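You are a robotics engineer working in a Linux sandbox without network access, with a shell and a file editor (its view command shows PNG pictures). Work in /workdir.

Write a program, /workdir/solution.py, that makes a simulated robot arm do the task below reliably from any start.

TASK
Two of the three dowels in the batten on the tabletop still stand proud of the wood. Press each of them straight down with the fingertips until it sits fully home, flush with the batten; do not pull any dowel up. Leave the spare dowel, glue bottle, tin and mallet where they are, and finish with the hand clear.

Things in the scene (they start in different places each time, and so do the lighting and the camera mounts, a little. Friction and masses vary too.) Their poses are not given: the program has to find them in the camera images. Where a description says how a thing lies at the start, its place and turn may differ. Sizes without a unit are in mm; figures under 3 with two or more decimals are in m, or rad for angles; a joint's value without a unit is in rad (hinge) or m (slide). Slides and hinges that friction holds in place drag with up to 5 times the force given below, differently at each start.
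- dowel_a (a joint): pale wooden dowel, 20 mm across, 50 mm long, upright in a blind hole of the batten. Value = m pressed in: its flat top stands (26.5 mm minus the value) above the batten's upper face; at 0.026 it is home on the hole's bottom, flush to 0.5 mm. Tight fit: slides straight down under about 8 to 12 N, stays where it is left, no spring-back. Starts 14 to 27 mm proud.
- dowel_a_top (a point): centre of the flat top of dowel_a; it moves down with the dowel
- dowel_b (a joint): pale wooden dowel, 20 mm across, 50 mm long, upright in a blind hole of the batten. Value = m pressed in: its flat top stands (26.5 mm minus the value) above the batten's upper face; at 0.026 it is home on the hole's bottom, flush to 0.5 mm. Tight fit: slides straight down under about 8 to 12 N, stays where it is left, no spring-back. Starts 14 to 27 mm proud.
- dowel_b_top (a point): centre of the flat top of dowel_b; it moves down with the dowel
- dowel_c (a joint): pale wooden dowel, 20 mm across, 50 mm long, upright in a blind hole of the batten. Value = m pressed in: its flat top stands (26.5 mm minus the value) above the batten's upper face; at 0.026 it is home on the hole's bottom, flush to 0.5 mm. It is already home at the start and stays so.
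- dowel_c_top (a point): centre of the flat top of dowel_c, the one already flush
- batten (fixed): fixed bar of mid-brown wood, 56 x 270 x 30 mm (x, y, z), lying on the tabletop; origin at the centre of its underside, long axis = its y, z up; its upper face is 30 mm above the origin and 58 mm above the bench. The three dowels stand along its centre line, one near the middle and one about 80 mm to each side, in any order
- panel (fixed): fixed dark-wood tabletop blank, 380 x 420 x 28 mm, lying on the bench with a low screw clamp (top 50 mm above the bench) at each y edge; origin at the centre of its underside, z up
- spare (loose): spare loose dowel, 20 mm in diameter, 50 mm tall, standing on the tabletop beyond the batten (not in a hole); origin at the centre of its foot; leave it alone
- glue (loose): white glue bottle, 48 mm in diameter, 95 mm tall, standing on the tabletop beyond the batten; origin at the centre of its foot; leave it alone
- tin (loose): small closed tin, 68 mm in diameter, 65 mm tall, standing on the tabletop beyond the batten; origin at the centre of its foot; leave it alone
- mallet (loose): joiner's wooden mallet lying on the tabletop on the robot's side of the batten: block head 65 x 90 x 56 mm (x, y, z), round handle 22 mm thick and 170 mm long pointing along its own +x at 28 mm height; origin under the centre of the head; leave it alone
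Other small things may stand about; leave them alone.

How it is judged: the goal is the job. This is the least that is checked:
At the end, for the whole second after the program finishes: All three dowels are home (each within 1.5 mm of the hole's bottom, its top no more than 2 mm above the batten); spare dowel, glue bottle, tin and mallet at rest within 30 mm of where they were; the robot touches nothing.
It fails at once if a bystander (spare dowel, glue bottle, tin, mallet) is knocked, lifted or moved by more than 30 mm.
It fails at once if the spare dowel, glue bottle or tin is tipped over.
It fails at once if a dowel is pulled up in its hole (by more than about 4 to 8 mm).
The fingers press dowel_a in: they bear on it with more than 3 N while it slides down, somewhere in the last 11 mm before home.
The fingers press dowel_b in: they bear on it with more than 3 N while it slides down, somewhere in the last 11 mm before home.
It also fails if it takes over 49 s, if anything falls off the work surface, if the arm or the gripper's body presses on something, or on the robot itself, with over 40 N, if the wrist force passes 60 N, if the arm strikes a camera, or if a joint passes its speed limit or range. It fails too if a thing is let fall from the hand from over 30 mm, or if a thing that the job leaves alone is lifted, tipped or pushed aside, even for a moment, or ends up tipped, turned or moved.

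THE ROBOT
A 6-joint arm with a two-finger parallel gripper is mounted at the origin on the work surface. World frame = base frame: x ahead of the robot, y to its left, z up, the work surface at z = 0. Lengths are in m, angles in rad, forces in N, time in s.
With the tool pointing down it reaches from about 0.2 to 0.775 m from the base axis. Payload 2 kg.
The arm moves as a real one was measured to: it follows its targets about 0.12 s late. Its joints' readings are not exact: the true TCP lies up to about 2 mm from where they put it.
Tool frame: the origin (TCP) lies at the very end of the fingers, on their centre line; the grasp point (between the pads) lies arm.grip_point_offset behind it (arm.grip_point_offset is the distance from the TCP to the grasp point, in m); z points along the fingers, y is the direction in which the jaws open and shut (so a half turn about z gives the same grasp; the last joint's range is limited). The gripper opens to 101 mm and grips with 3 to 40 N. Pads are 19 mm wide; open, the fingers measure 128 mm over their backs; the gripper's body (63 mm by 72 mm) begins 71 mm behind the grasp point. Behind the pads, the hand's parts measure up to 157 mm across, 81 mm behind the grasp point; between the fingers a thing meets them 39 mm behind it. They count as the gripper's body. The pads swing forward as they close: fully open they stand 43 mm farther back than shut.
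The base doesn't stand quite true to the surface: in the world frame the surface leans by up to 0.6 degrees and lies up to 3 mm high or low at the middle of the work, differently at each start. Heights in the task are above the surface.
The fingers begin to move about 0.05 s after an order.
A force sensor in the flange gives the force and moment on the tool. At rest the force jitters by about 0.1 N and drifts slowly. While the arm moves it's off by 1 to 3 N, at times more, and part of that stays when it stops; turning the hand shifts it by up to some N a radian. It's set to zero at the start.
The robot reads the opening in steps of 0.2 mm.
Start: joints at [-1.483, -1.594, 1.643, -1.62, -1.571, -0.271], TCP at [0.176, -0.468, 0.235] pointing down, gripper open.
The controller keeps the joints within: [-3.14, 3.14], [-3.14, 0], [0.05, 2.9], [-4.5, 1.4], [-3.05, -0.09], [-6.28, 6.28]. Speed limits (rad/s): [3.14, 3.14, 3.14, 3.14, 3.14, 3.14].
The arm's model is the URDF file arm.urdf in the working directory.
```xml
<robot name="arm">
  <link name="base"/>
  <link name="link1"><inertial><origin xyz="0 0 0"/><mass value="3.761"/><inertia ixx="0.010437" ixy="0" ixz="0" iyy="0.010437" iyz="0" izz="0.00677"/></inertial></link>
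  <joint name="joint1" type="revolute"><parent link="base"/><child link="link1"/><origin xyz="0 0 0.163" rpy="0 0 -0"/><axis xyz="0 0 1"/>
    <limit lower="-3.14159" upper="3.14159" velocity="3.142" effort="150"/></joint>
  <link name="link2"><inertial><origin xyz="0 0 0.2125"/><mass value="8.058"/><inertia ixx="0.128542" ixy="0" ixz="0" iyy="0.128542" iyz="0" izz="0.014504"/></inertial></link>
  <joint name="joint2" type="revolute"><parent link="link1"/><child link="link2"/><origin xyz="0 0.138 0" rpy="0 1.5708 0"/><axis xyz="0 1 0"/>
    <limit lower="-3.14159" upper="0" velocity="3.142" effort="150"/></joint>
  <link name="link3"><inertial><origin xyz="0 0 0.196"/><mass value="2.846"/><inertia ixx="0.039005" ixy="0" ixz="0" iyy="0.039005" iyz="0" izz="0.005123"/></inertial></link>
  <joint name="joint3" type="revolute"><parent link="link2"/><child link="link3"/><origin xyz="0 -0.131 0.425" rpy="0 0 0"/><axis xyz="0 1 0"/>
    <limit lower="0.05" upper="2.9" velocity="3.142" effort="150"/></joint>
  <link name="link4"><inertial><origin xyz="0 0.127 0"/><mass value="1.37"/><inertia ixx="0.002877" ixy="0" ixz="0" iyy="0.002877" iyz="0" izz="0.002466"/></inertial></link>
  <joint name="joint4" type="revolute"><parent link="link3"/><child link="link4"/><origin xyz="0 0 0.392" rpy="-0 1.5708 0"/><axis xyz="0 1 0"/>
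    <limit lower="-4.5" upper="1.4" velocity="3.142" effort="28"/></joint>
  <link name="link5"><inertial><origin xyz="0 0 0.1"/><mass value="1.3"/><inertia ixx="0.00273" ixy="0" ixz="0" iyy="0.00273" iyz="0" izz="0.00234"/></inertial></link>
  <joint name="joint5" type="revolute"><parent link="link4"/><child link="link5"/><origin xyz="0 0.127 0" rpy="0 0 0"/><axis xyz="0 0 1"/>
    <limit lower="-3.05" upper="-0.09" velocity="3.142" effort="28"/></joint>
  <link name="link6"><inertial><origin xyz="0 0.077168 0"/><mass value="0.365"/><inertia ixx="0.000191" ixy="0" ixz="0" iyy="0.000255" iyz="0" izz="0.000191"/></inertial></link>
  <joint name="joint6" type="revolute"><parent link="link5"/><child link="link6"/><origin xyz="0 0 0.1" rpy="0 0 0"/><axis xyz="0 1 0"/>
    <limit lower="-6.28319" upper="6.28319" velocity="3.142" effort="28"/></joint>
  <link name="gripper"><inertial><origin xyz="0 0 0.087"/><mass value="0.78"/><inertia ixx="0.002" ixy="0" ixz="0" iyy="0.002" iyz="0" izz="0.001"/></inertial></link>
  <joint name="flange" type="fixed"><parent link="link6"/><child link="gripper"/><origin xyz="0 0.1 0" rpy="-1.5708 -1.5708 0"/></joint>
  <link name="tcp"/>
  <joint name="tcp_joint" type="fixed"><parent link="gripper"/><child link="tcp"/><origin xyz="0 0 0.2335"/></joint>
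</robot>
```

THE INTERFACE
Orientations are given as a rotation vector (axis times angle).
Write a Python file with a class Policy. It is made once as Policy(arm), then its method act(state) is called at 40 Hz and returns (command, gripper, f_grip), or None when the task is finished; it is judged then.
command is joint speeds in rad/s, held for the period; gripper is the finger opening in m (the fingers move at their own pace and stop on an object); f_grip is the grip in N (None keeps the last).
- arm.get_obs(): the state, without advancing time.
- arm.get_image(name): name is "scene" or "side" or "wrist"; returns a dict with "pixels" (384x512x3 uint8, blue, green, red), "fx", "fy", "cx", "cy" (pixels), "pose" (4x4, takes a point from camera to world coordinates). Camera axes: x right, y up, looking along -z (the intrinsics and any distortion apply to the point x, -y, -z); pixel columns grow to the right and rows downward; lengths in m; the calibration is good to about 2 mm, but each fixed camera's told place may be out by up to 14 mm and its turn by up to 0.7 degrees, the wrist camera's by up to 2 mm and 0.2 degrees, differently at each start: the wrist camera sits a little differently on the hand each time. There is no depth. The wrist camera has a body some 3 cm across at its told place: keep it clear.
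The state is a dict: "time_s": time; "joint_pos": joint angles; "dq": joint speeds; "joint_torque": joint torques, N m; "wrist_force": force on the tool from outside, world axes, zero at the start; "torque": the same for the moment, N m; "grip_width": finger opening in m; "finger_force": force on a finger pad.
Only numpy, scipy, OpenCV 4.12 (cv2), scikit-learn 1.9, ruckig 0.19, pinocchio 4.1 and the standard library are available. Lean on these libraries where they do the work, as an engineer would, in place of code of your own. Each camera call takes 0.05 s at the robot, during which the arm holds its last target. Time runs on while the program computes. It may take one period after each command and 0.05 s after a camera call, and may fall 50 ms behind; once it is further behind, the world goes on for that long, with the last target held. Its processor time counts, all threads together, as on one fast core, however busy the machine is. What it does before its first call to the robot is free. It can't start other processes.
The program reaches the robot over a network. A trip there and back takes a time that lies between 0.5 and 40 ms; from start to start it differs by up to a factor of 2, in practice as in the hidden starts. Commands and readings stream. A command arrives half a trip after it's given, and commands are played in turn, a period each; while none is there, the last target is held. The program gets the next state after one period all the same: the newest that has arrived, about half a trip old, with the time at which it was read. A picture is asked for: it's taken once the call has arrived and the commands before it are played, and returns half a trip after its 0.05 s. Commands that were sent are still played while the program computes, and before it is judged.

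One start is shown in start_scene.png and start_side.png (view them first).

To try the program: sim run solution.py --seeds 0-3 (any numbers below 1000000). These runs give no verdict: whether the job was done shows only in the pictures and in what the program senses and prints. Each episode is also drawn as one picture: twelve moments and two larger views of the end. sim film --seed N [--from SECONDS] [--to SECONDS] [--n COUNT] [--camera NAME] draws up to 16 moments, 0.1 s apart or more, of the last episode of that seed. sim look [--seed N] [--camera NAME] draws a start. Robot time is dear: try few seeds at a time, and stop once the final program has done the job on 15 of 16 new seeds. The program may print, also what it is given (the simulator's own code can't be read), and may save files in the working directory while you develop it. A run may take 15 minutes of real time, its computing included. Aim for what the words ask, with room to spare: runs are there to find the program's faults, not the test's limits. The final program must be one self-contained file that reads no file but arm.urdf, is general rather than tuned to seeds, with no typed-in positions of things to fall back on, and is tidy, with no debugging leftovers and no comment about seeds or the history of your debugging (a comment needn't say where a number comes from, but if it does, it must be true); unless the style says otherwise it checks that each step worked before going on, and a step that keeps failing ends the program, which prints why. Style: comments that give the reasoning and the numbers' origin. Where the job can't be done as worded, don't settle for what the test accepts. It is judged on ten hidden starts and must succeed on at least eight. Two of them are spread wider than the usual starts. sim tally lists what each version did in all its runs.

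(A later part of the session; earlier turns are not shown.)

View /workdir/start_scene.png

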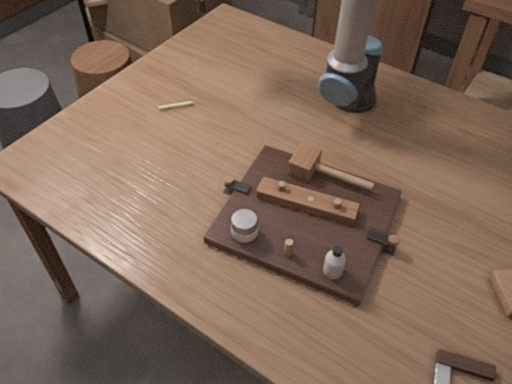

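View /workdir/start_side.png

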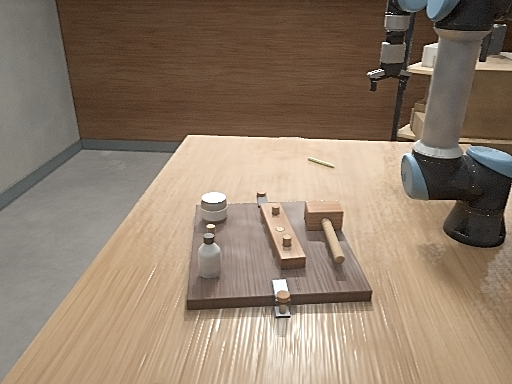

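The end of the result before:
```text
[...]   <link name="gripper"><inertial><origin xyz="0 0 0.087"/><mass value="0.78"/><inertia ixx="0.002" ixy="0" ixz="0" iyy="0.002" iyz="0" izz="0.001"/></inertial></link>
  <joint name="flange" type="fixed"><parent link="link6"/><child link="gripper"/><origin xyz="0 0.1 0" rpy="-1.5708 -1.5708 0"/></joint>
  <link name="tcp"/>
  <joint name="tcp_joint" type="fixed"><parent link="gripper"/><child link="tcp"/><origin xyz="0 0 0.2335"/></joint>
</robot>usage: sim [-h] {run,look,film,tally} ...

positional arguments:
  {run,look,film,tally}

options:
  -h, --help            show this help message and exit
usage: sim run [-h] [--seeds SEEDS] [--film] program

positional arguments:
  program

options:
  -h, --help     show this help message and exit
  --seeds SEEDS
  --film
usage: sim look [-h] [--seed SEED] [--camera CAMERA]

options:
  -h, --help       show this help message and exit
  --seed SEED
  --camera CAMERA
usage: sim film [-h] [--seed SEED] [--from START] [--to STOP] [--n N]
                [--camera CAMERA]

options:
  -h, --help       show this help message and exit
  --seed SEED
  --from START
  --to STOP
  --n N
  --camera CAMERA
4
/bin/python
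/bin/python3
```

```bash
cd /workdir; for s in 0 1 2 3 4 5 6 7; do sim look --seed $s; done; sim look --seed 0 --camera wrist; ls pics; sim tally
```

```text
picture: /workdir/pics/look_1.png
picture: /workdir/pics/look_2.png
picture: /workdir/pics/look_3.png
picture: /workdir/pics/look_4.png
picture: /workdir/pics/look_5.png
picture: /workdir/pics/look_6.png
picture: /workdir/pics/look_7.png
picture: /workdir/pics/look_8.png
picture: /workdir/pics/look_9.png
look_1.png
look_2.png
look_3.png
look_4.png
look_5.png
look_6.png
look_7.png
look_8.png
look_9.png
no runs yet
```

```bash
cd /workdir; python -c "
import cv2,numpy as np
im=[cv2.imread(f'pics/look_{i}.png') for i in range(1,10)]
print([i.shape for i in im])
im=[cv2.resize(i,(512,384)) for i in im]
cv2.imwrite('m.png',np.vstack([np.hstack(im[i:i+3]) for i in (0,3,6)]))"
```

View /workdir/m.png

```text
[(384, 512, 3), (384, 512, 3), (384, 512, 3), (384, 512, 3), (384, 512, 3), (384, 512, 3), (384, 512, 3), (384, 512, 3), (384, 512, 3)]
```

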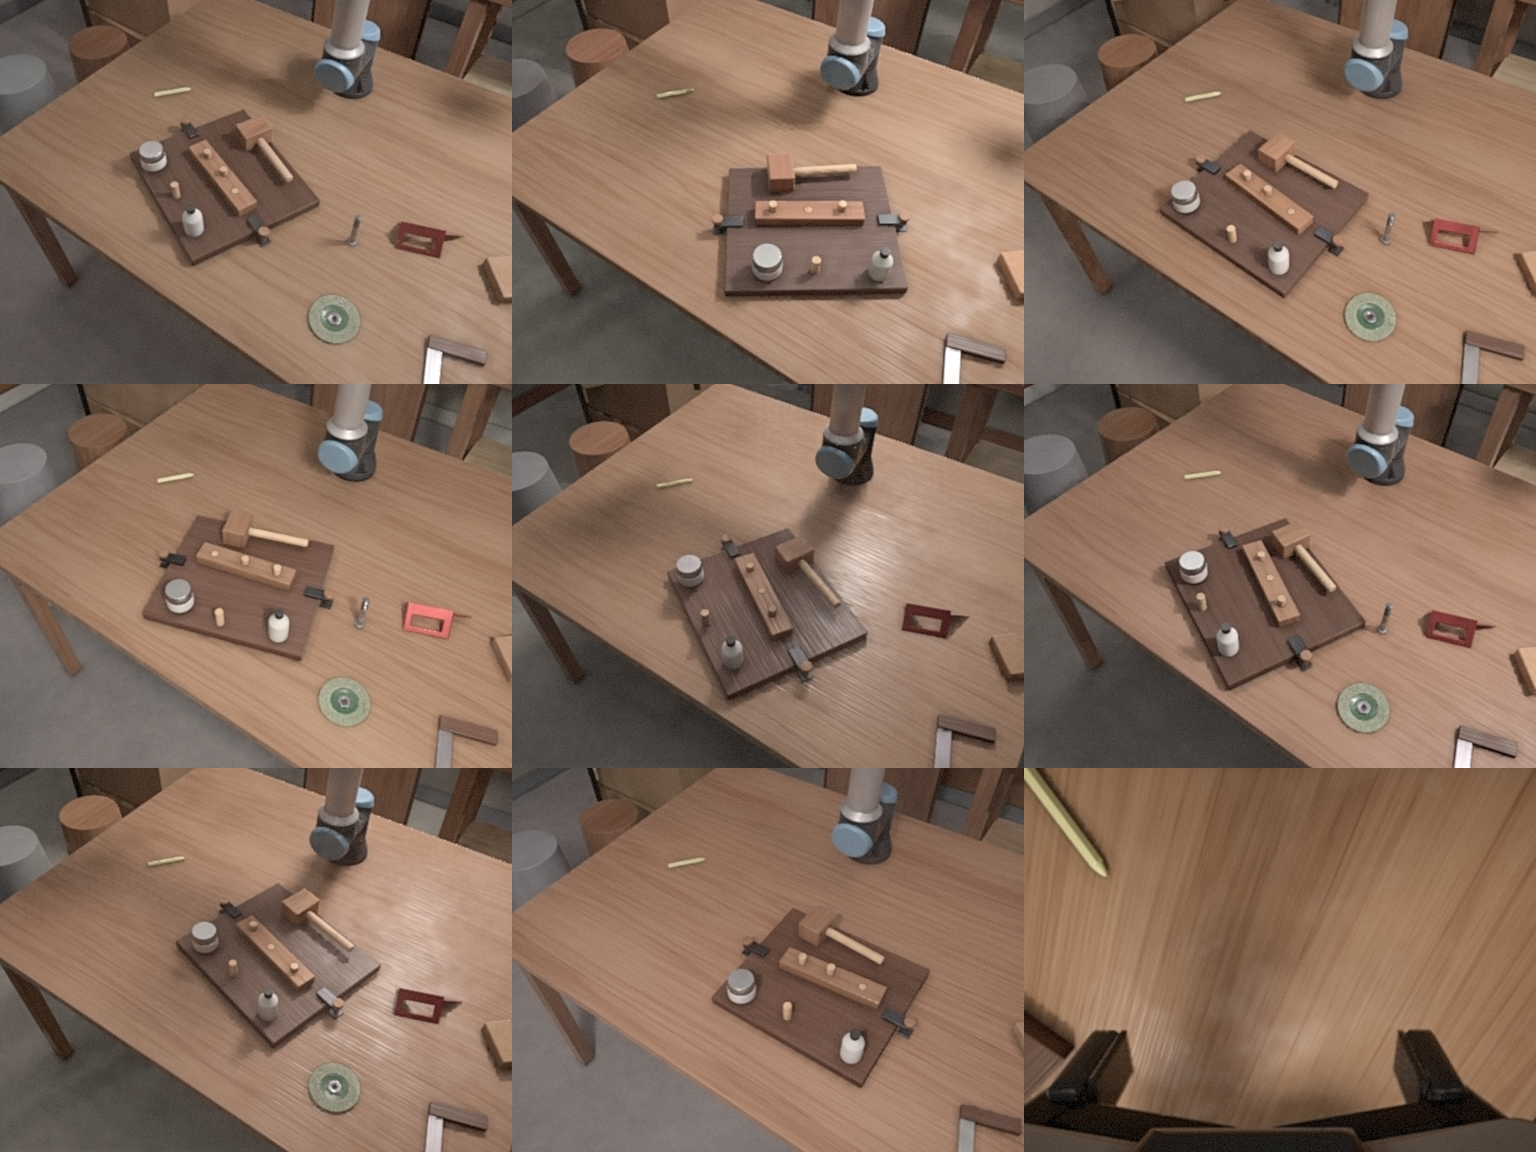

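```bash
cd /workdir; mkdir -p data; cat > probe0.py <<'E'
import numpy as np, pickle, time
class Policy:
    def __init__(s, arm):
        s.arm=arm
    def act(s, st):
        np.set_printoptions(precision=4,suppress=True)
        d={n:s.arm.get_image(n) for n in ("scene","side","wrist")}
        for n in d: print(n,{k:v for k,v in d[n].items() if k!="pixels"})
        print(st, s.arm.grip_point_offset, [a for a in dir(s.arm) if a[0]!='_'])
        pickle.dump((d,st),open("data/p0.pkl","wb"))
        return None
E
sim run probe0.py --seeds 0
```

```text
seed 0: ran (1.46 s)
  peaks (forces smoothed over 0.04 s; joint_speed as a share of its limit): {'wrist_N': 0.04, 'joint_speed': 0.0}
  printed:
    scene {'fx': 502.9542915515322, 'fy': 502.9542915515322, 'cx': 255.21388409530155, 'cy': 184.620365141825, 'pose': array([[-0.575 , -0.6209,  0.5328,  1.2845],
           [ 0.8179, -0.4509,  0.3573,  0.5047],
           [ 0.0184,  0.6412,  0.7671,  1.0936],
           [ 0.    ,  0.    ,  0.    ,  1.    ]])}
    side {'fx': 434.0488378316573, 'fy': 434.0488378316573, 'cx': 257.2158515010682, 'cy': 191.49233011823463, 'pose': array([[-0.9902,  0.0818, -0.1133,  0.4726],
           [-0.1379, -0.4414,  0.8866,  1.0318],
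           [ 0.0225,  0.8936,  0.4484,  0.5834],
           [ 0.    ,  0.    ,  0.    ,  1.    ]])}
    wrist {'fx': 407.670919465872, 'fy': 407.670919465872, 'cx': 262.0359080888803, 'cy': 195.25956403647695, 'pose': array([[-0.9364,  0.321 ,  0.1417,  0.1991],
           [-0.3509, -0.856 , -0.3796, -0.5569],
           [-0.0005, -0.4052,  0.9142,  0.4082],
           [ 0.    ,  0.    ,  0.    ,  1.    ]])}
    {'time_s': 0.0, 'joint_pos': array([-1.4833, -1.5939,  1.6434, -1.6203, -1.5708, -0.2713]), 'dq': array([ 0.0008, -0.0003, -0.0017,  0.0003, -0.0011, -0.    ]), 'joint_torque': array([ -0.0656, -21.1924, -22.5153,  -2.4358,  -0.0058,   0.0129]), 'wrist_force': array([0., 0., 0.]), 'torque': array([-0.    , -0.0004,  0.0003]), 'finger_force': 0.0, 'grip_width': 0.1008} 0.015 ['MotionError', 'get_image', 'get_obs', 'grip_point_offset']
1 run
```

```bash
cd /workdir; cat > t.py <<'E'
import pinocchio as pin, numpy as np, pickle, cv2
np.set_printoptions(precision=4,suppress=True)
d,st=pickle.load(open("data/p0.pkl","rb"))
m=pin.buildModelFromUrdf("arm.urdf");D=m.createData()
pin.framesForwardKinematics(m,D,st['joint_pos']);T=D.oMf[m.getFrameId("tcp")].homogeneous
print(T);print(np.linalg.inv(T)@d['wrist']['pose'])
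def rect(im,px,z=0.058,res=0.003):
    P=np.linalg.inv(im['pose'])[:3]; K=np.array([[im['fx'],0,im['cx']],[0,im['fy'],im['cy']],[0,0,1]])@np.diag([1,-1,-1])
    H=K@P@np.array([[res,0,0.05],[0,res,-0.6],[0,0,z],[0,0,1]])
    return cv2.warpPerspective(px,H,(330,400),flags=cv2.WARP_INVERSE_MAP|cv2.INTER_LINEAR)
o=[rect(d['scene'],cv2.imread(f'pics/look_{i}.png')) for i in range(1,9)]+[rect(d['scene'],d['scene']['pixels']),rect(d['side'],d['side']['pixels'])]
cv2.imwrite('m.png',np.vstack([np.hstack(o[:5]),np.hstack(o[5:])]))
E
python t.py
```

View /workdir/m.png

```text
[[ 0.3512 -0.9363 -0.      0.1756]
 [-0.9363 -0.3512  0.     -0.4681]
 [-0.      0.     -1.      0.235 ]
 [ 0.      0.      0.      1.    ]]
[[-0.0003  0.9142  0.4052  0.0914]
 [ 1.      0.0001  0.0006  0.0092]
 [ 0.0005  0.4052 -0.9142 -0.1732]
 [ 0.      0.      0.      1.    ]]
```

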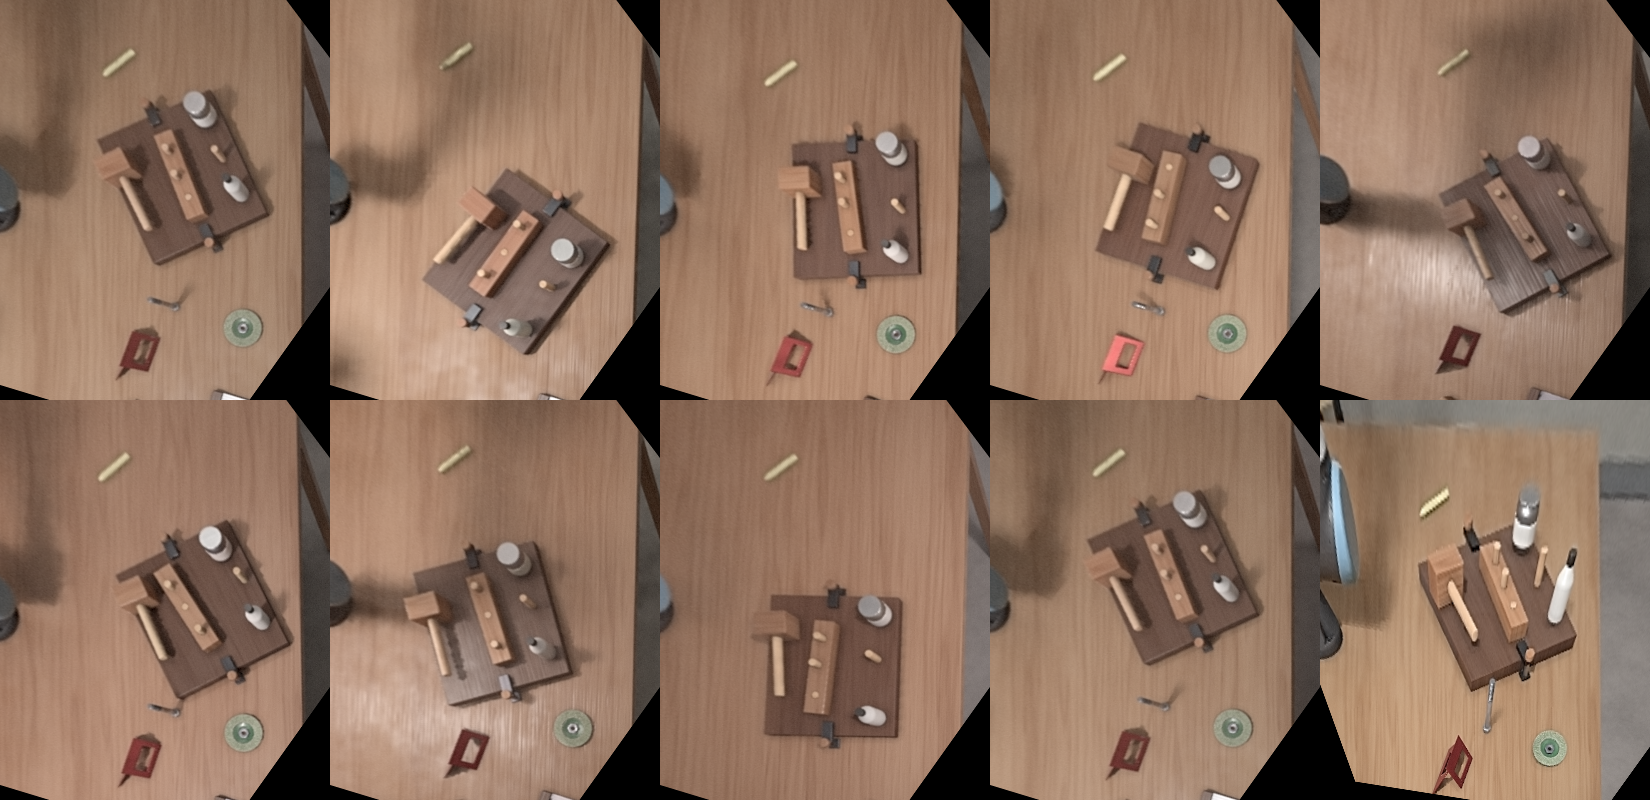

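```bash
cd /workdir; mkdir -p looks; for s in $(seq 0 39); do p=$(sim look --seed $s | awk '{print $2}'); cp $p looks/scene_$s.png; done
cat > t.py <<'E'
import numpy as np, pickle, cv2,time
d,st=pickle.load(open("data/p0.pkl","rb"))
def proj(im): return np.array([[im['fx'],0,im['cx']],[0,im['fy'],im['cy']],[0,0,1]])@np.diag([1,-1,-1])@np.linalg.inv(im['pose'])[:3]
def rect(P,px,c,yaw,half,res,z=0.058):
    R=np.array([[np.cos(yaw),-np.sin(yaw)],[np.sin(yaw),np.cos(yaw)]])
    n=np.round(np.array(half)/res).astype(int)
    A=np.c_[R*res,c-R@n*res]
    H=P@np.vstack([A,[0,0,z],[0,0,1]])
    return cv2.warpPerspective(px,H,tuple(2*n+1),flags=cv2.WARP_INVERSE_MAP|cv2.INTER_LINEAR,borderMode=cv2.BORDER_REPLICATE),A
def find(P,px):
    f=px.astype(np.float32); f=np.log(np.maximum(f[...,2]-f[...,0],0)+15)
    res=0.004;out=[]
    for yaw in np.radians(np.arange(-90,90,3)):
        g,A=rect(P,f,np.array([.5,0]),yaw,(.6,.6),res)
        def box(w,l): return cv2.blur(g,(int(w/res)|1,int(l/res)|1))
        def sh(a,x,y): return np.roll(a,(-round(y/res),-round(x/res)),(0,1))
        b=box(.02,.085); e=box(.05,.02)
        c=[sh(b,s*.016,y)-sh(b,s*.056,y) for s in(-1,1) for y in(-.088,0,.088)]
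        en=[sh(e,0,s*.12)-sh(e,0,s*.16) for s in (-1,1)]
        sc=np.min(c,0)+np.mean(c+en,0)+.5*np.min(en,0)
        for k in range(3):
            _,v,_,l=cv2.minMaxLoc(sc); out.append((v,A@[*l,1],yaw)); cv2.circle(sc,l,15,-9,-1)
    out.sort(key=lambda a:-a[0])
    return out[0],next(o for o in out if np.linalg.norm(o[1]-out[0][1])>.07)
P=proj(d['scene']);o=[]
for s in range(40):
    px=cv2.imread(f'looks/scene_{s}.png');t=time.process_time();a,b=find(P,px)
    print(s,round(a[0],2),round(b[0],2),a[1].round(3),round(np.degrees(a[2])),round(time.process_time()-t,2))
    r,_=rect(P,px,a[1],a[2],(.15,.2),.002); cv2.rectangle(r,(75-14,100-67),(75+14,100+67),(0,255,0));o.append(r)
cv2.imwrite('m.png',np.vstack([np.hstack(o[i:i+10]) for i in range(0,40,10)]))
E
python t.py
```

View /workdir/m.png

```text
0 1.64 1.14 [0.843 0.697] -75 0.27
1 1.7 1.48 [0.81  0.702] -72 0.31
2 1.86 1.18 [0.806 0.714] -72 0.33
3 1.82 1.01 [0.808 0.71 ] -72 0.34
4 1.31 1.05 [0.814 0.684] -75 0.31
5 1.22 0.97 [0.811 0.698] -72 0.31
6 1.29 1.16 [0.526 0.055] -18 0.31
7 1.33 0.77 [0.773 0.717] -69 0.27
8 1.48 0.81 [0.806 0.714] -72 0.31
9 1.5 0.96 [0.811 0.698] -72 0.33
10 1.6 1.28 [0.813 0.695] -72 0.26
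11 1.62 1.16 [0.506 0.116] -9 0.25
12 1.08 1.02 [0.507 0.08 ] -42 0.29
13 1.9 1.17 [0.804 0.696] -72 0.32
14 1.48 0.97 [0.811 0.698] -72 0.28
15 1.52 1.09 [0.811 0.698] -72 0.27
16 1.48 1.06 [0.806 0.714] -72 0.33
17 1.61 0.94 [0.811 0.698] -72 0.36
18 1.27 1.06 [0.809 0.706] -72 0.32
19 1.32 1.31 [0.81  0.702] -72 0.31
20 1.7 1.09 [0.81  0.702] -72 0.31
21 1.62 1.13 [0.796 0.693] -72 0.32
22 1.65 0.98 [0.81  0.702] -72 0.24
23 1.0 0.98 [0.814 0.691] -72 0.26
24 1.44 1.06 [0.81  0.702] -72 0.27
25 1.33 0.94 [0.843 0.697] -75 0.27
26 1.4 1.07 [ 0.519 -0.114] -24 0.3
27 1.68 1.24 [0.814 0.691] -72 0.21
28 1.15 1.04 [0.814 0.691] -72 0.2
29 1.5 1.19 [0.808 0.71 ] -72 0.31
30 1.15 1.05 [0.811 0.698] -72 0.18
31 1.19 0.7 [0.809 0.706] -72 0.17
32 1.54 1.02 [0.779 0.703] -69 0.2
33 1.55 1.01 [0.809 0.706] -72 0.21
34 1.46 1.15 [0.814 0.691] -72 0.23
35 1.26 0.87 [0.813 0.695] -72 0.19
36 1.37 1.0 [0.813 0.695] -72 0.2
37 1.67 0.91 [0.836 0.695] -75 0.19
38 1.42 1.22 [0.806 0.714] -72 0.24
39 1.58 0.98 [0.811 0.698] -72 0.25
```

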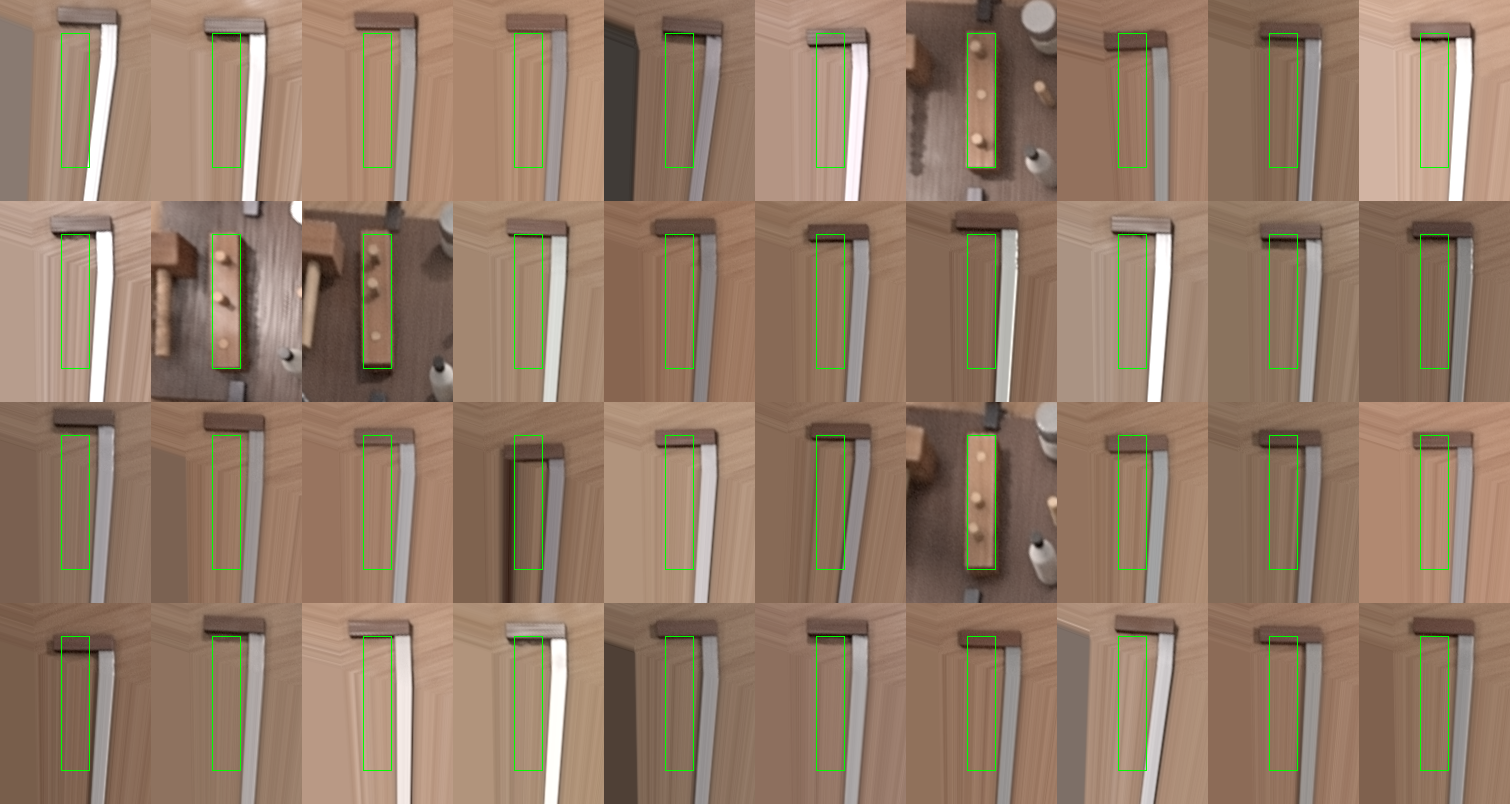

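```bash
cd /workdir; python - <<'E'
s=open('t.py').read()
s=s.replace(",borderMode=cv2.BORDER_REPLICATE",",borderValue=float(np.median(px))")
s=s.replace("        for k in range(3):","        X,Y=np.meshgrid(np.arange(g.shape[1]),np.arange(g.shape[0]));r=np.hypot(A[0,0]*X+A[0,1]*Y+A[0,2],A[1,0]*X+A[1,1]*Y+A[1,2]);sc[(r<.2)|(r>.8)]=-9\n        for k in range(3):")
open('t.py','w').write(s)
E
python t.py
```

View /workdir/m.png

```text
0 1.14 0.58 [ 0.586 -0.076] -21 0.64
1 1.48 0.72 [0.574 0.157] 36 0.59
2 1.18 0.58 [0.61  0.017] -6 0.58
3 0.73 0.54 [ 0.569 -0.01 ] 15 0.56
4 1.05 0.54 [0.632 0.057] -33 0.4
5 0.97 0.62 [0.608 0.02 ] -33 0.58
6 1.29 0.56 [0.526 0.055] -18 0.66
7 0.77 0.73 [0.453 0.52 ] 36 0.57
8 0.83 0.81 [-0.266 -0.018] -39 0.31
9 0.96 0.65 [0.534 0.015] 36 0.29
10 1.28 0.61 [ 0.626 -0.009] -15 0.57
11 1.62 0.58 [0.506 0.116] -9 0.64
12 1.08 0.7 [0.507 0.08 ] -42 0.6
13 0.82 0.79 [-0.264 -0.04 ] -39 0.56
14 0.97 0.49 [ 0.483 -0.103] -3 0.59
15 1.09 0.54 [0.548 0.025] -9 0.43
16 1.06 0.57 [ 0.518 -0.121] -3 0.49
17 0.72 0.59 [ 0.608 -0.056] -18 0.59
18 1.06 0.58 [0.537 0.098] -3 0.55
19 1.31 0.56 [0.619 0.108] -18 0.45
20 1.09 0.61 [0.438 0.045] 3 0.49
21 1.13 0.5 [ 0.448 -0.05 ] -12 0.51
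22 1.02 0.95 [-0.277  0.01 ] -42 0.49
23 0.98 0.78 [ 0.642 -0.026] -9 0.43
24 1.06 0.59 [ 0.472 -0.072] 0 0.45
25 1.02 0.92 [-0.271  0.016] -42 0.53
26 1.4 0.63 [ 0.519 -0.114] -24 0.36
27 1.37 1.15 [-0.265  0.005] -42 0.35
28 1.04 0.82 [0.481 0.179] 6 0.52
29 1.28 1.16 [-0.277  0.01 ] -42 0.47
30 1.05 0.67 [0.631 0.114] 15 0.4
31 0.51 0.49 [-0.    -0.282] 12 0.38
32 1.02 0.6 [0.574 0.096] 18 0.39
33 1.01 0.61 [ 0.606 -0.042] 3 0.49
34 1.15 0.53 [0.464 0.033] 12 0.38
35 0.79 0.57 [0.478 0.038] 30 0.39
36 1.06 0.87 [-0.258 -0.04 ] -39 0.47
37 1.03 0.74 [-0.261 -0.043] -39 0.53
38 1.22 0.69 [ 0.594 -0.095] 6 0.63
39 0.98 0.65 [0.667 0.059] -3 0.61
```

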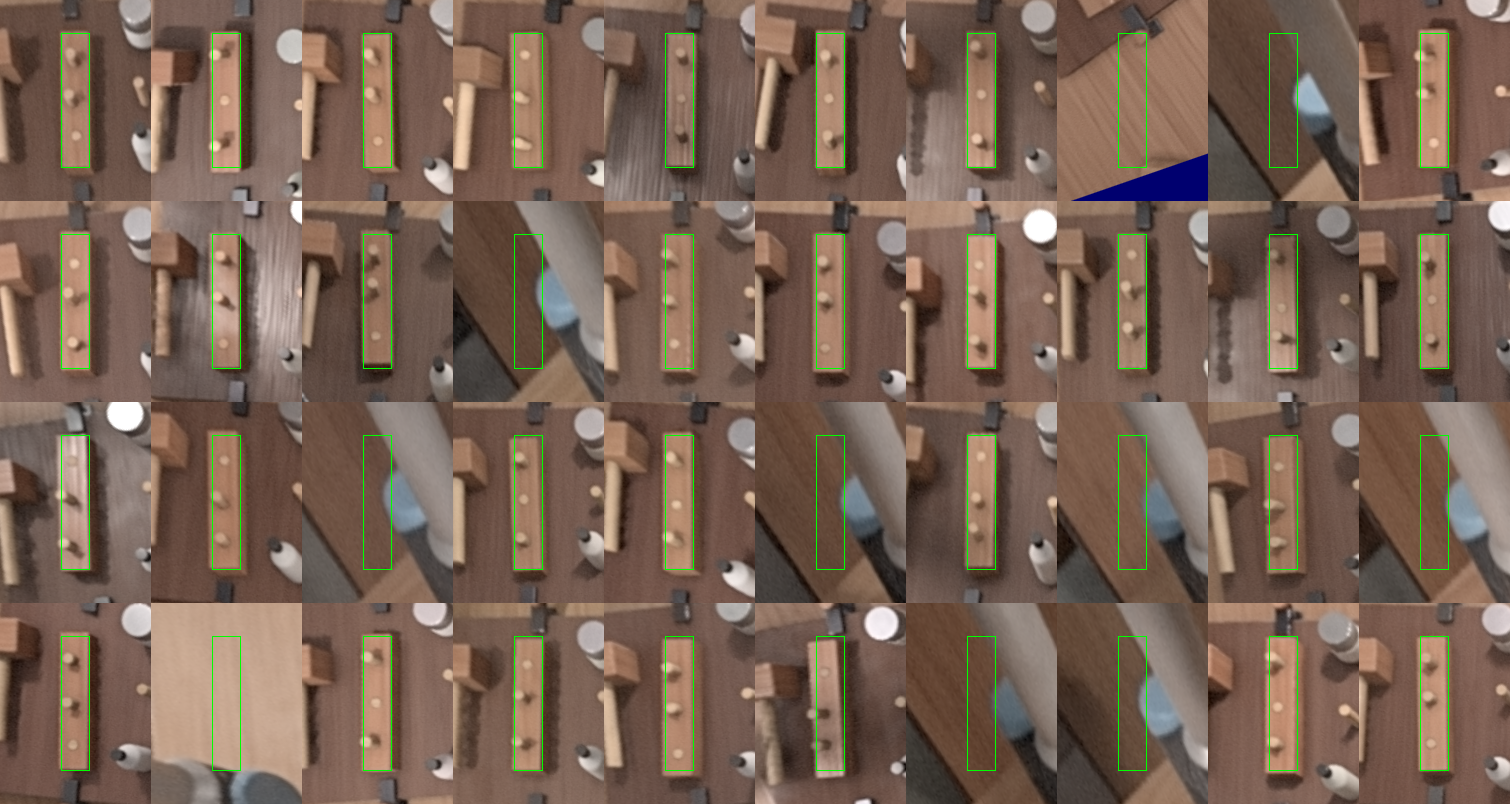

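```bash
cd /workdir; python - <<'E'
s=open('t.py').read()
s=s.replace("f=np.log(np.maximum(f[...,2]-f[...,0],0)+15)","f=np.log(np.maximum(f[...,2]-KB*f[...,0],0)+15)")
s=s.replace("sc=np.min(c,0)+np.mean(c+en,0)+.5*np.min(en,0)","al=np.minimum(c+en,.35);sc=al.mean(0)-al.std(0)")
s=s.replace("import numpy","import sys;KB=float(sys.argv[1])\nimport numpy")
s=s.replace("print(s,round(a[0],2),round(b[0],2),a[1].round(3),round(np.degrees(a[2])),round(time.process_time()-t,2))","print(f'{s}:{a[0]:.2f}/{b[0]:.2f}',end=' ')")
open('t.py','w').write(s)
E
for k in 1 0.4 0.75; do python t.py $k; echo; echo; done
```

View /workdir/m.png

```text
0:0.35/0.10 1:0.35/0.14 2:0.35/0.14 3:0.28/0.11 4:0.35/0.10 5:0.35/0.11 6:0.35/0.15 7:0.29/0.11 8:0.28/0.12 9:0.34/0.17 10:0.35/0.15 11:0.35/0.10 12:0.35/0.16 13:0.28/0.11 14:0.33/0.08 15:0.34/0.14 16:0.35/0.15 17:0.25/0.09 18:0.35/0.12 19:0.35/0.10 20:0.35/0.11 21:0.35/0.14 22:0.34/0.11 23:0.33/0.11 24:0.35/0.16 25:0.30/0.11 26:0.35/0.12 27:0.35/0.15 28:0.33/0.12 29:0.35/0.14 30:0.35/0.12 31:0.19/0.11 32:0.35/0.13 33:0.35/0.10 34:0.35/0.16 35:0.24/0.10 36:0.29/0.12 37:0.28/0.13 38:0.35/0.24 39:0.34/0.18 

0:0.35/0.10 1:0.35/0.11 2:0.35/0.09 3:0.34/0.08 4:0.29/0.09 5:0.35/0.15 6:0.32/0.12 7:0.35/0.08 8:0.35/0.16 9:0.35/0.11 10:0.35/0.12 11:0.35/0.08 12:0.34/0.10 13:0.32/0.11 14:0.32/0.12 15:0.35/0.13 16:0.35/0.14 17:0.29/0.12 18:0.32/0.11 19:0.35/0.15 20:0.35/0.17 21:0.35/0.13 22:0.35/0.08 23:0.34/0.13 24:0.35/0.14 25:0.35/0.10 26:0.35/0.12 27:0.35/0.12 28:0.35/0.08 29:0.35/0.10 30:0.34/0.12 31:0.31/0.12 32:0.34/0.08 33:0.34/0.13 34:0.35/0.15 35:0.35/0.11 36:0.35/0.13 37:0.35/0.10 38:0.35/0.18 39:0.35/0.11 

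0:0.35/0.09 1:0.35/0.09 2:0.35/0.09 3:0.31/0.08 4:0.33/0.09 5:0.35/0.11 6:0.35/0.11 7:0.34/0.09 8:0.33/0.11 9:0.35/0.11 10:0.35/0.14 11:0.35/0.08 12:0.35/0.13 13:0.31/0.10 14:0.32/0.11 15:0.35/0.15 16:0.35/0.16 17:0.28/0.11 18:0.34/0.10 19:0.35/0.13 20:0.35/0.14 21:0.35/0.13 22:0.35/0.09 23:0.34/0.13 24:0.35/0.12 25:0.33/0.11 26:0.35/0.11 27:0.35/0.13 28:0.35/0.10 29:0.35/0.10 30:0.35/0.10 31:0.30/0.11 32:0.34/0.10 33:0.34/0.12 34:0.35/0.16 35:0.33/0.11 36:0.33/0.12 37:0.32/0.10 38:0.34/0.23 39:0.35/0.13
```

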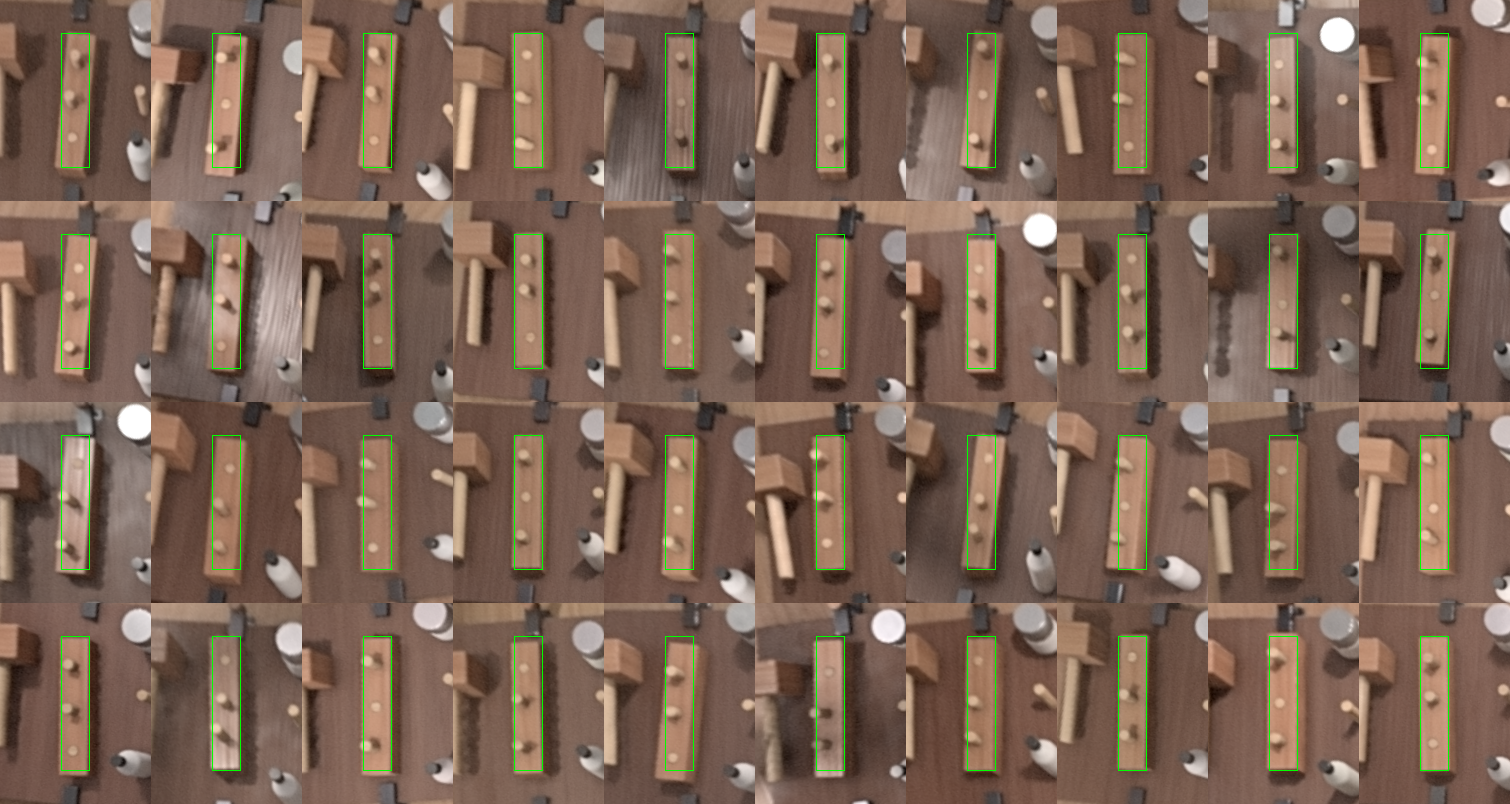

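```bash
cd /workdir; cat > base.py <<'E'
import cv2
import numpy as np
import pinocchio as pin
import ruckig
import pickle
cv2.setNumThreads(1)
DT=1/40
BATTEN_TOP=0.058
class StepFailed(Exception): pass
def rot2(a): return np.array([[np.cos(a),-np.sin(a)],[np.sin(a),np.cos(a)]])
class View:
    def __init__(s,im):
        s.pixels=im['pixels'].astype(np.float32); s.eye=im['pose'][:3,3]
        K=np.array([[im['fx'],0,im['cx']],[0,im['fy'],im['cy']],[0,0,1]])
        s.P=K@np.diag([1,-1,-1])@np.linalg.inv(im['pose'])[:3]
        s.wood=np.log(np.maximum(s.pixels[...,2]-.5*s.pixels[...,0],0)+15)
    def rect(s,px,c,yaw,half,res,z=BATTEN_TOP):
        R=rot2(yaw); n=np.round(np.array(half)/res).astype(int)
        A=np.c_[R*res,c-R@n*res]
        H=s.P@np.vstack([A,[0,0,z],[0,0,1]])
        return cv2.warpPerspective(px,H,tuple(2*n+1),flags=cv2.WARP_INVERSE_MAP|cv2.INTER_LINEAR,borderValue=float(px.mean())),A
def find(v):
    res=.004;out=[]
    for yaw in np.radians(np.arange(-90,90,3)):
        g,A=v.rect(v.wood,np.array([.5,0]),yaw,(.6,.6),res)
        def box(w,l): return cv2.blur(g,(int(w/res)|1,int(l/res)|1))
        def sh(a,x,y): return np.roll(a,(-round(y/res),-round(x/res)),(0,1))
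        b=box(.02,.085); e=box(.05,.02)
        c=[sh(b,s*.016,y)-sh(b,s*.052,y) for s in(-1,1) for y in(-.088,0,.088)]+[sh(e,0,s*.12)-sh(e,0,s*.16) for s in (-1,1)]
        al=np.tanh(np.array(c)/.35);sc=al.mean(0)-al.std(0)
        _,m,_,l=cv2.minMaxLoc(sc); out.append((m,A@[*l,1],yaw))
    return max(out,key=lambda a:a[0])
def down(yaw,tilt=0): return pin.rpy.rpyToMatrix(np.pi,tilt,yaw)
class Base:
    def __init__(s,arm):
        s.arm=arm; s.m=pin.buildModelFromUrdf("arm.urdf"); s.d=s.m.createData(); s.f=s.m.getFrameId("tcp")
        s.q=None; s.g=s.job(); s.open=.1
    def act(s,st):
        s.st=st
        if s.q is None: s.q=np.array(st['joint_pos'])
        q=next(s.g,None)
        if q is None: return None
        v=(q-s.q)/DT; s.q=q
        return v,s.open,40.
    def fk(s,q):
        pin.framesForwardKinematics(s.m,s.d,np.asarray(q)); return s.d.oMf[s.f].copy()
    def ik(s,p,R):
        q=s.q.copy();G=pin.SE3(R,np.asarray(p,float))
        for i in range(100):
            e=pin.log6(s.fk(q).actInv(G)).vector
            if np.linalg.norm(e)<1e-7: return q
            J=pin.computeFrameJacobian(s.m,s.d,q,s.f)
            dq=np.linalg.solve(J.T@J+1e-6*np.eye(6),J.T@e); q=q+dq*min(1,.2/np.abs(dq).max())
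        raise StepFailed("ik")
    def move(s,p,R):
        i=ruckig.InputParameter(6); i.current_position=s.q; i.target_position=s.ik(p,R)
        i.max_velocity=[1.2]*6;i.max_acceleration=[2.5]*6;i.max_jerk=[15]*6
        t=ruckig.Trajectory(6); ruckig.Ruckig(6).calculate(i,t)
        for k in np.arange(DT,t.duration+DT,DT): yield np.array(t.at_time(min(k,t.duration))[0])
    def hold(s,T):
        for k in range(round(T/DT)): yield s.q
E
cat base.py > probe1.py; cat >> probe1.py <<'E'
class Policy(Base):
    def job(s):
        sc=s.arm.get_image("scene"); m,c,yaw=find(View(sc)); print(m,c,yaw); ims=[]
        for dx,dy,z,tilt in [(-.06,-.05,.19,0),(-.06,.05,.19,0),(.04,0,.17,0)]:
            yield from s.move([*(c+rot2(yaw)@[dx,dy]),z],down(yaw,tilt)); yield from s.hold(.4)
            ims.append(s.arm.get_image("wrist")); print(s.st['time_s'],(s.st['joint_pos']-s.q).round(4),s.st['wrist_force'].round(1))
        s.open=0; yield from s.hold(1.5); ims.append(s.arm.get_image("wrist")); print(s.st['grip_width'])
        pickle.dump((sc,c,yaw,ims),open(f"data/v_{c[0]:.3f}_{c[1]:.3f}.pkl","wb"))
E
sim run probe1.py --seeds 3-4;sim run probe1.py --seeds 20;sim run probe1.py --seeds 31; sim run probe1.py --seeds 35
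python -c "
import cv2,numpy as np,glob,pickle
cv2.imwrite('m.png',np.vstack([np.hstack([i['pixels'] for i in pickle.load(open(f,'rb'))[3]]) for f in sorted(glob.glob('data/v_*'))]))"
```

View /workdir/m.png

```text
seed 3: ran (7.6 s, 0.19 s of it while the program computed)
  peaks (forces smoothed over 0.04 s; joint_speed as a share of its limit): {'wrist_N': 1.57, 'joint_speed': 0.38}
  printed:
    0.7346577048301697 [ 0.60221864 -0.01916638] 0.20943951023931956
    2.2167 [-0.  0. -0.  0.  0.  0.] [-2.3 -0.6 -0.6]
    3.4 [-0. -0. -0. -0.  0. -0.] [-1.7 -0.5 -0.6]
    4.7 [-0. -0.  0. -0.  0. -0.] [-2.9  0.2  0.3]
    -0.0
seed 4: ran (7.77 s, 0.21 s of it while the program computed)
  peaks (forces smoothed over 0.04 s; joint_speed as a share of its limit): {'wrist_N': 1.53, 'joint_speed': 0.38}
  printed:
    0.7490545511245728 [0.61996018 0.05622772] -0.6283185307179586
    2.4417 [ 0.  0. -0.  0.  0. -0.] [ 1.6 -1.3  0.2]
    3.675 [ 0.  0.  0. -0.  0. -0.] [ 2.6 -1.4  0.2]
    4.8417 [-0.  0.  0. -0.  0.  0.] [ 1.6 -0.8 -0. ]
    -0.0
seed 3 drawn, picture: /workdir/pics/film_3_3.png
seed 4 drawn, picture: /workdir/pics/film_3_4.png
2 run
seed 20: ran (7.74 s, 0.2 s of it while the program computed)
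  peaks (forces smoothed over 0.04 s; joint_speed as a share of its limit): {'wrist_N': 1.35, 'joint_speed': 0.38}
  printed:
    0.8646597862243652 [0.472 0.048] 0.0
    2.275 [-0. -0. -0. -0.  0. -0.] [-4.6 -5.   0.1]
    3.5583 [-0. -0.  0. -0.  0. -0.] [-4.3 -5.3  0.4]
    4.8333 [-0. -0.  0.  0.  0.  0.] [-4.6 -5.   0. ]
    -0.0
seed 20 drawn, picture: /workdir/pics/film_4_20.png
1 run
seed 31: ran (7.39 s, 0.17 s of it while the program computed)
  peaks (forces smoothed over 0.04 s; joint_speed as a share of its limit): {'wrist_N': 1.45, 'joint_speed': 0.38}
  printed:
    0.78699791431427 [ 0.52425098 -0.1360143 ] -0.20943951023931956
    1.975 [-0.  0. -0.  0.  0.  0.] [-2.5  0.2  0.4]
    3.2083 [-0. -0. -0.  0.  0. -0.] [-2.6  0.3 -0.1]
    4.4833 [-0.  0.  0.  0.  0. -0.] [-2.8  0.4  0.3]
    -0.0
seed 31 drawn, picture: /workdir/pics/film_5_31.png
1 run
seed 35: ran (7.7 s, 0.23 s of it while the program computed)
  peaks (forces smoothed over 0.04 s; joint_speed as a share of its limit): {'wrist_N': 1.38, 'joint_speed': 0.38}
  printed:
    0.8702420592308044 [0.47804912 0.02963374] 0.4188790204786391
    2.2583 [-0. -0. -0.  0.  0.  0.] [ 1.8  2.1 -0.2]
    3.4667 [-0. -0. -0.  0.  0. -0.] [2.1 2.2 0. ]
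    4.7917 [-0. -0.  0.  0.  0. -0.] [ 1.2  2.2 -0.1]
    -0.0
seed 35 drawn, picture: /workdir/pics/film_6_35.png
1 run
```

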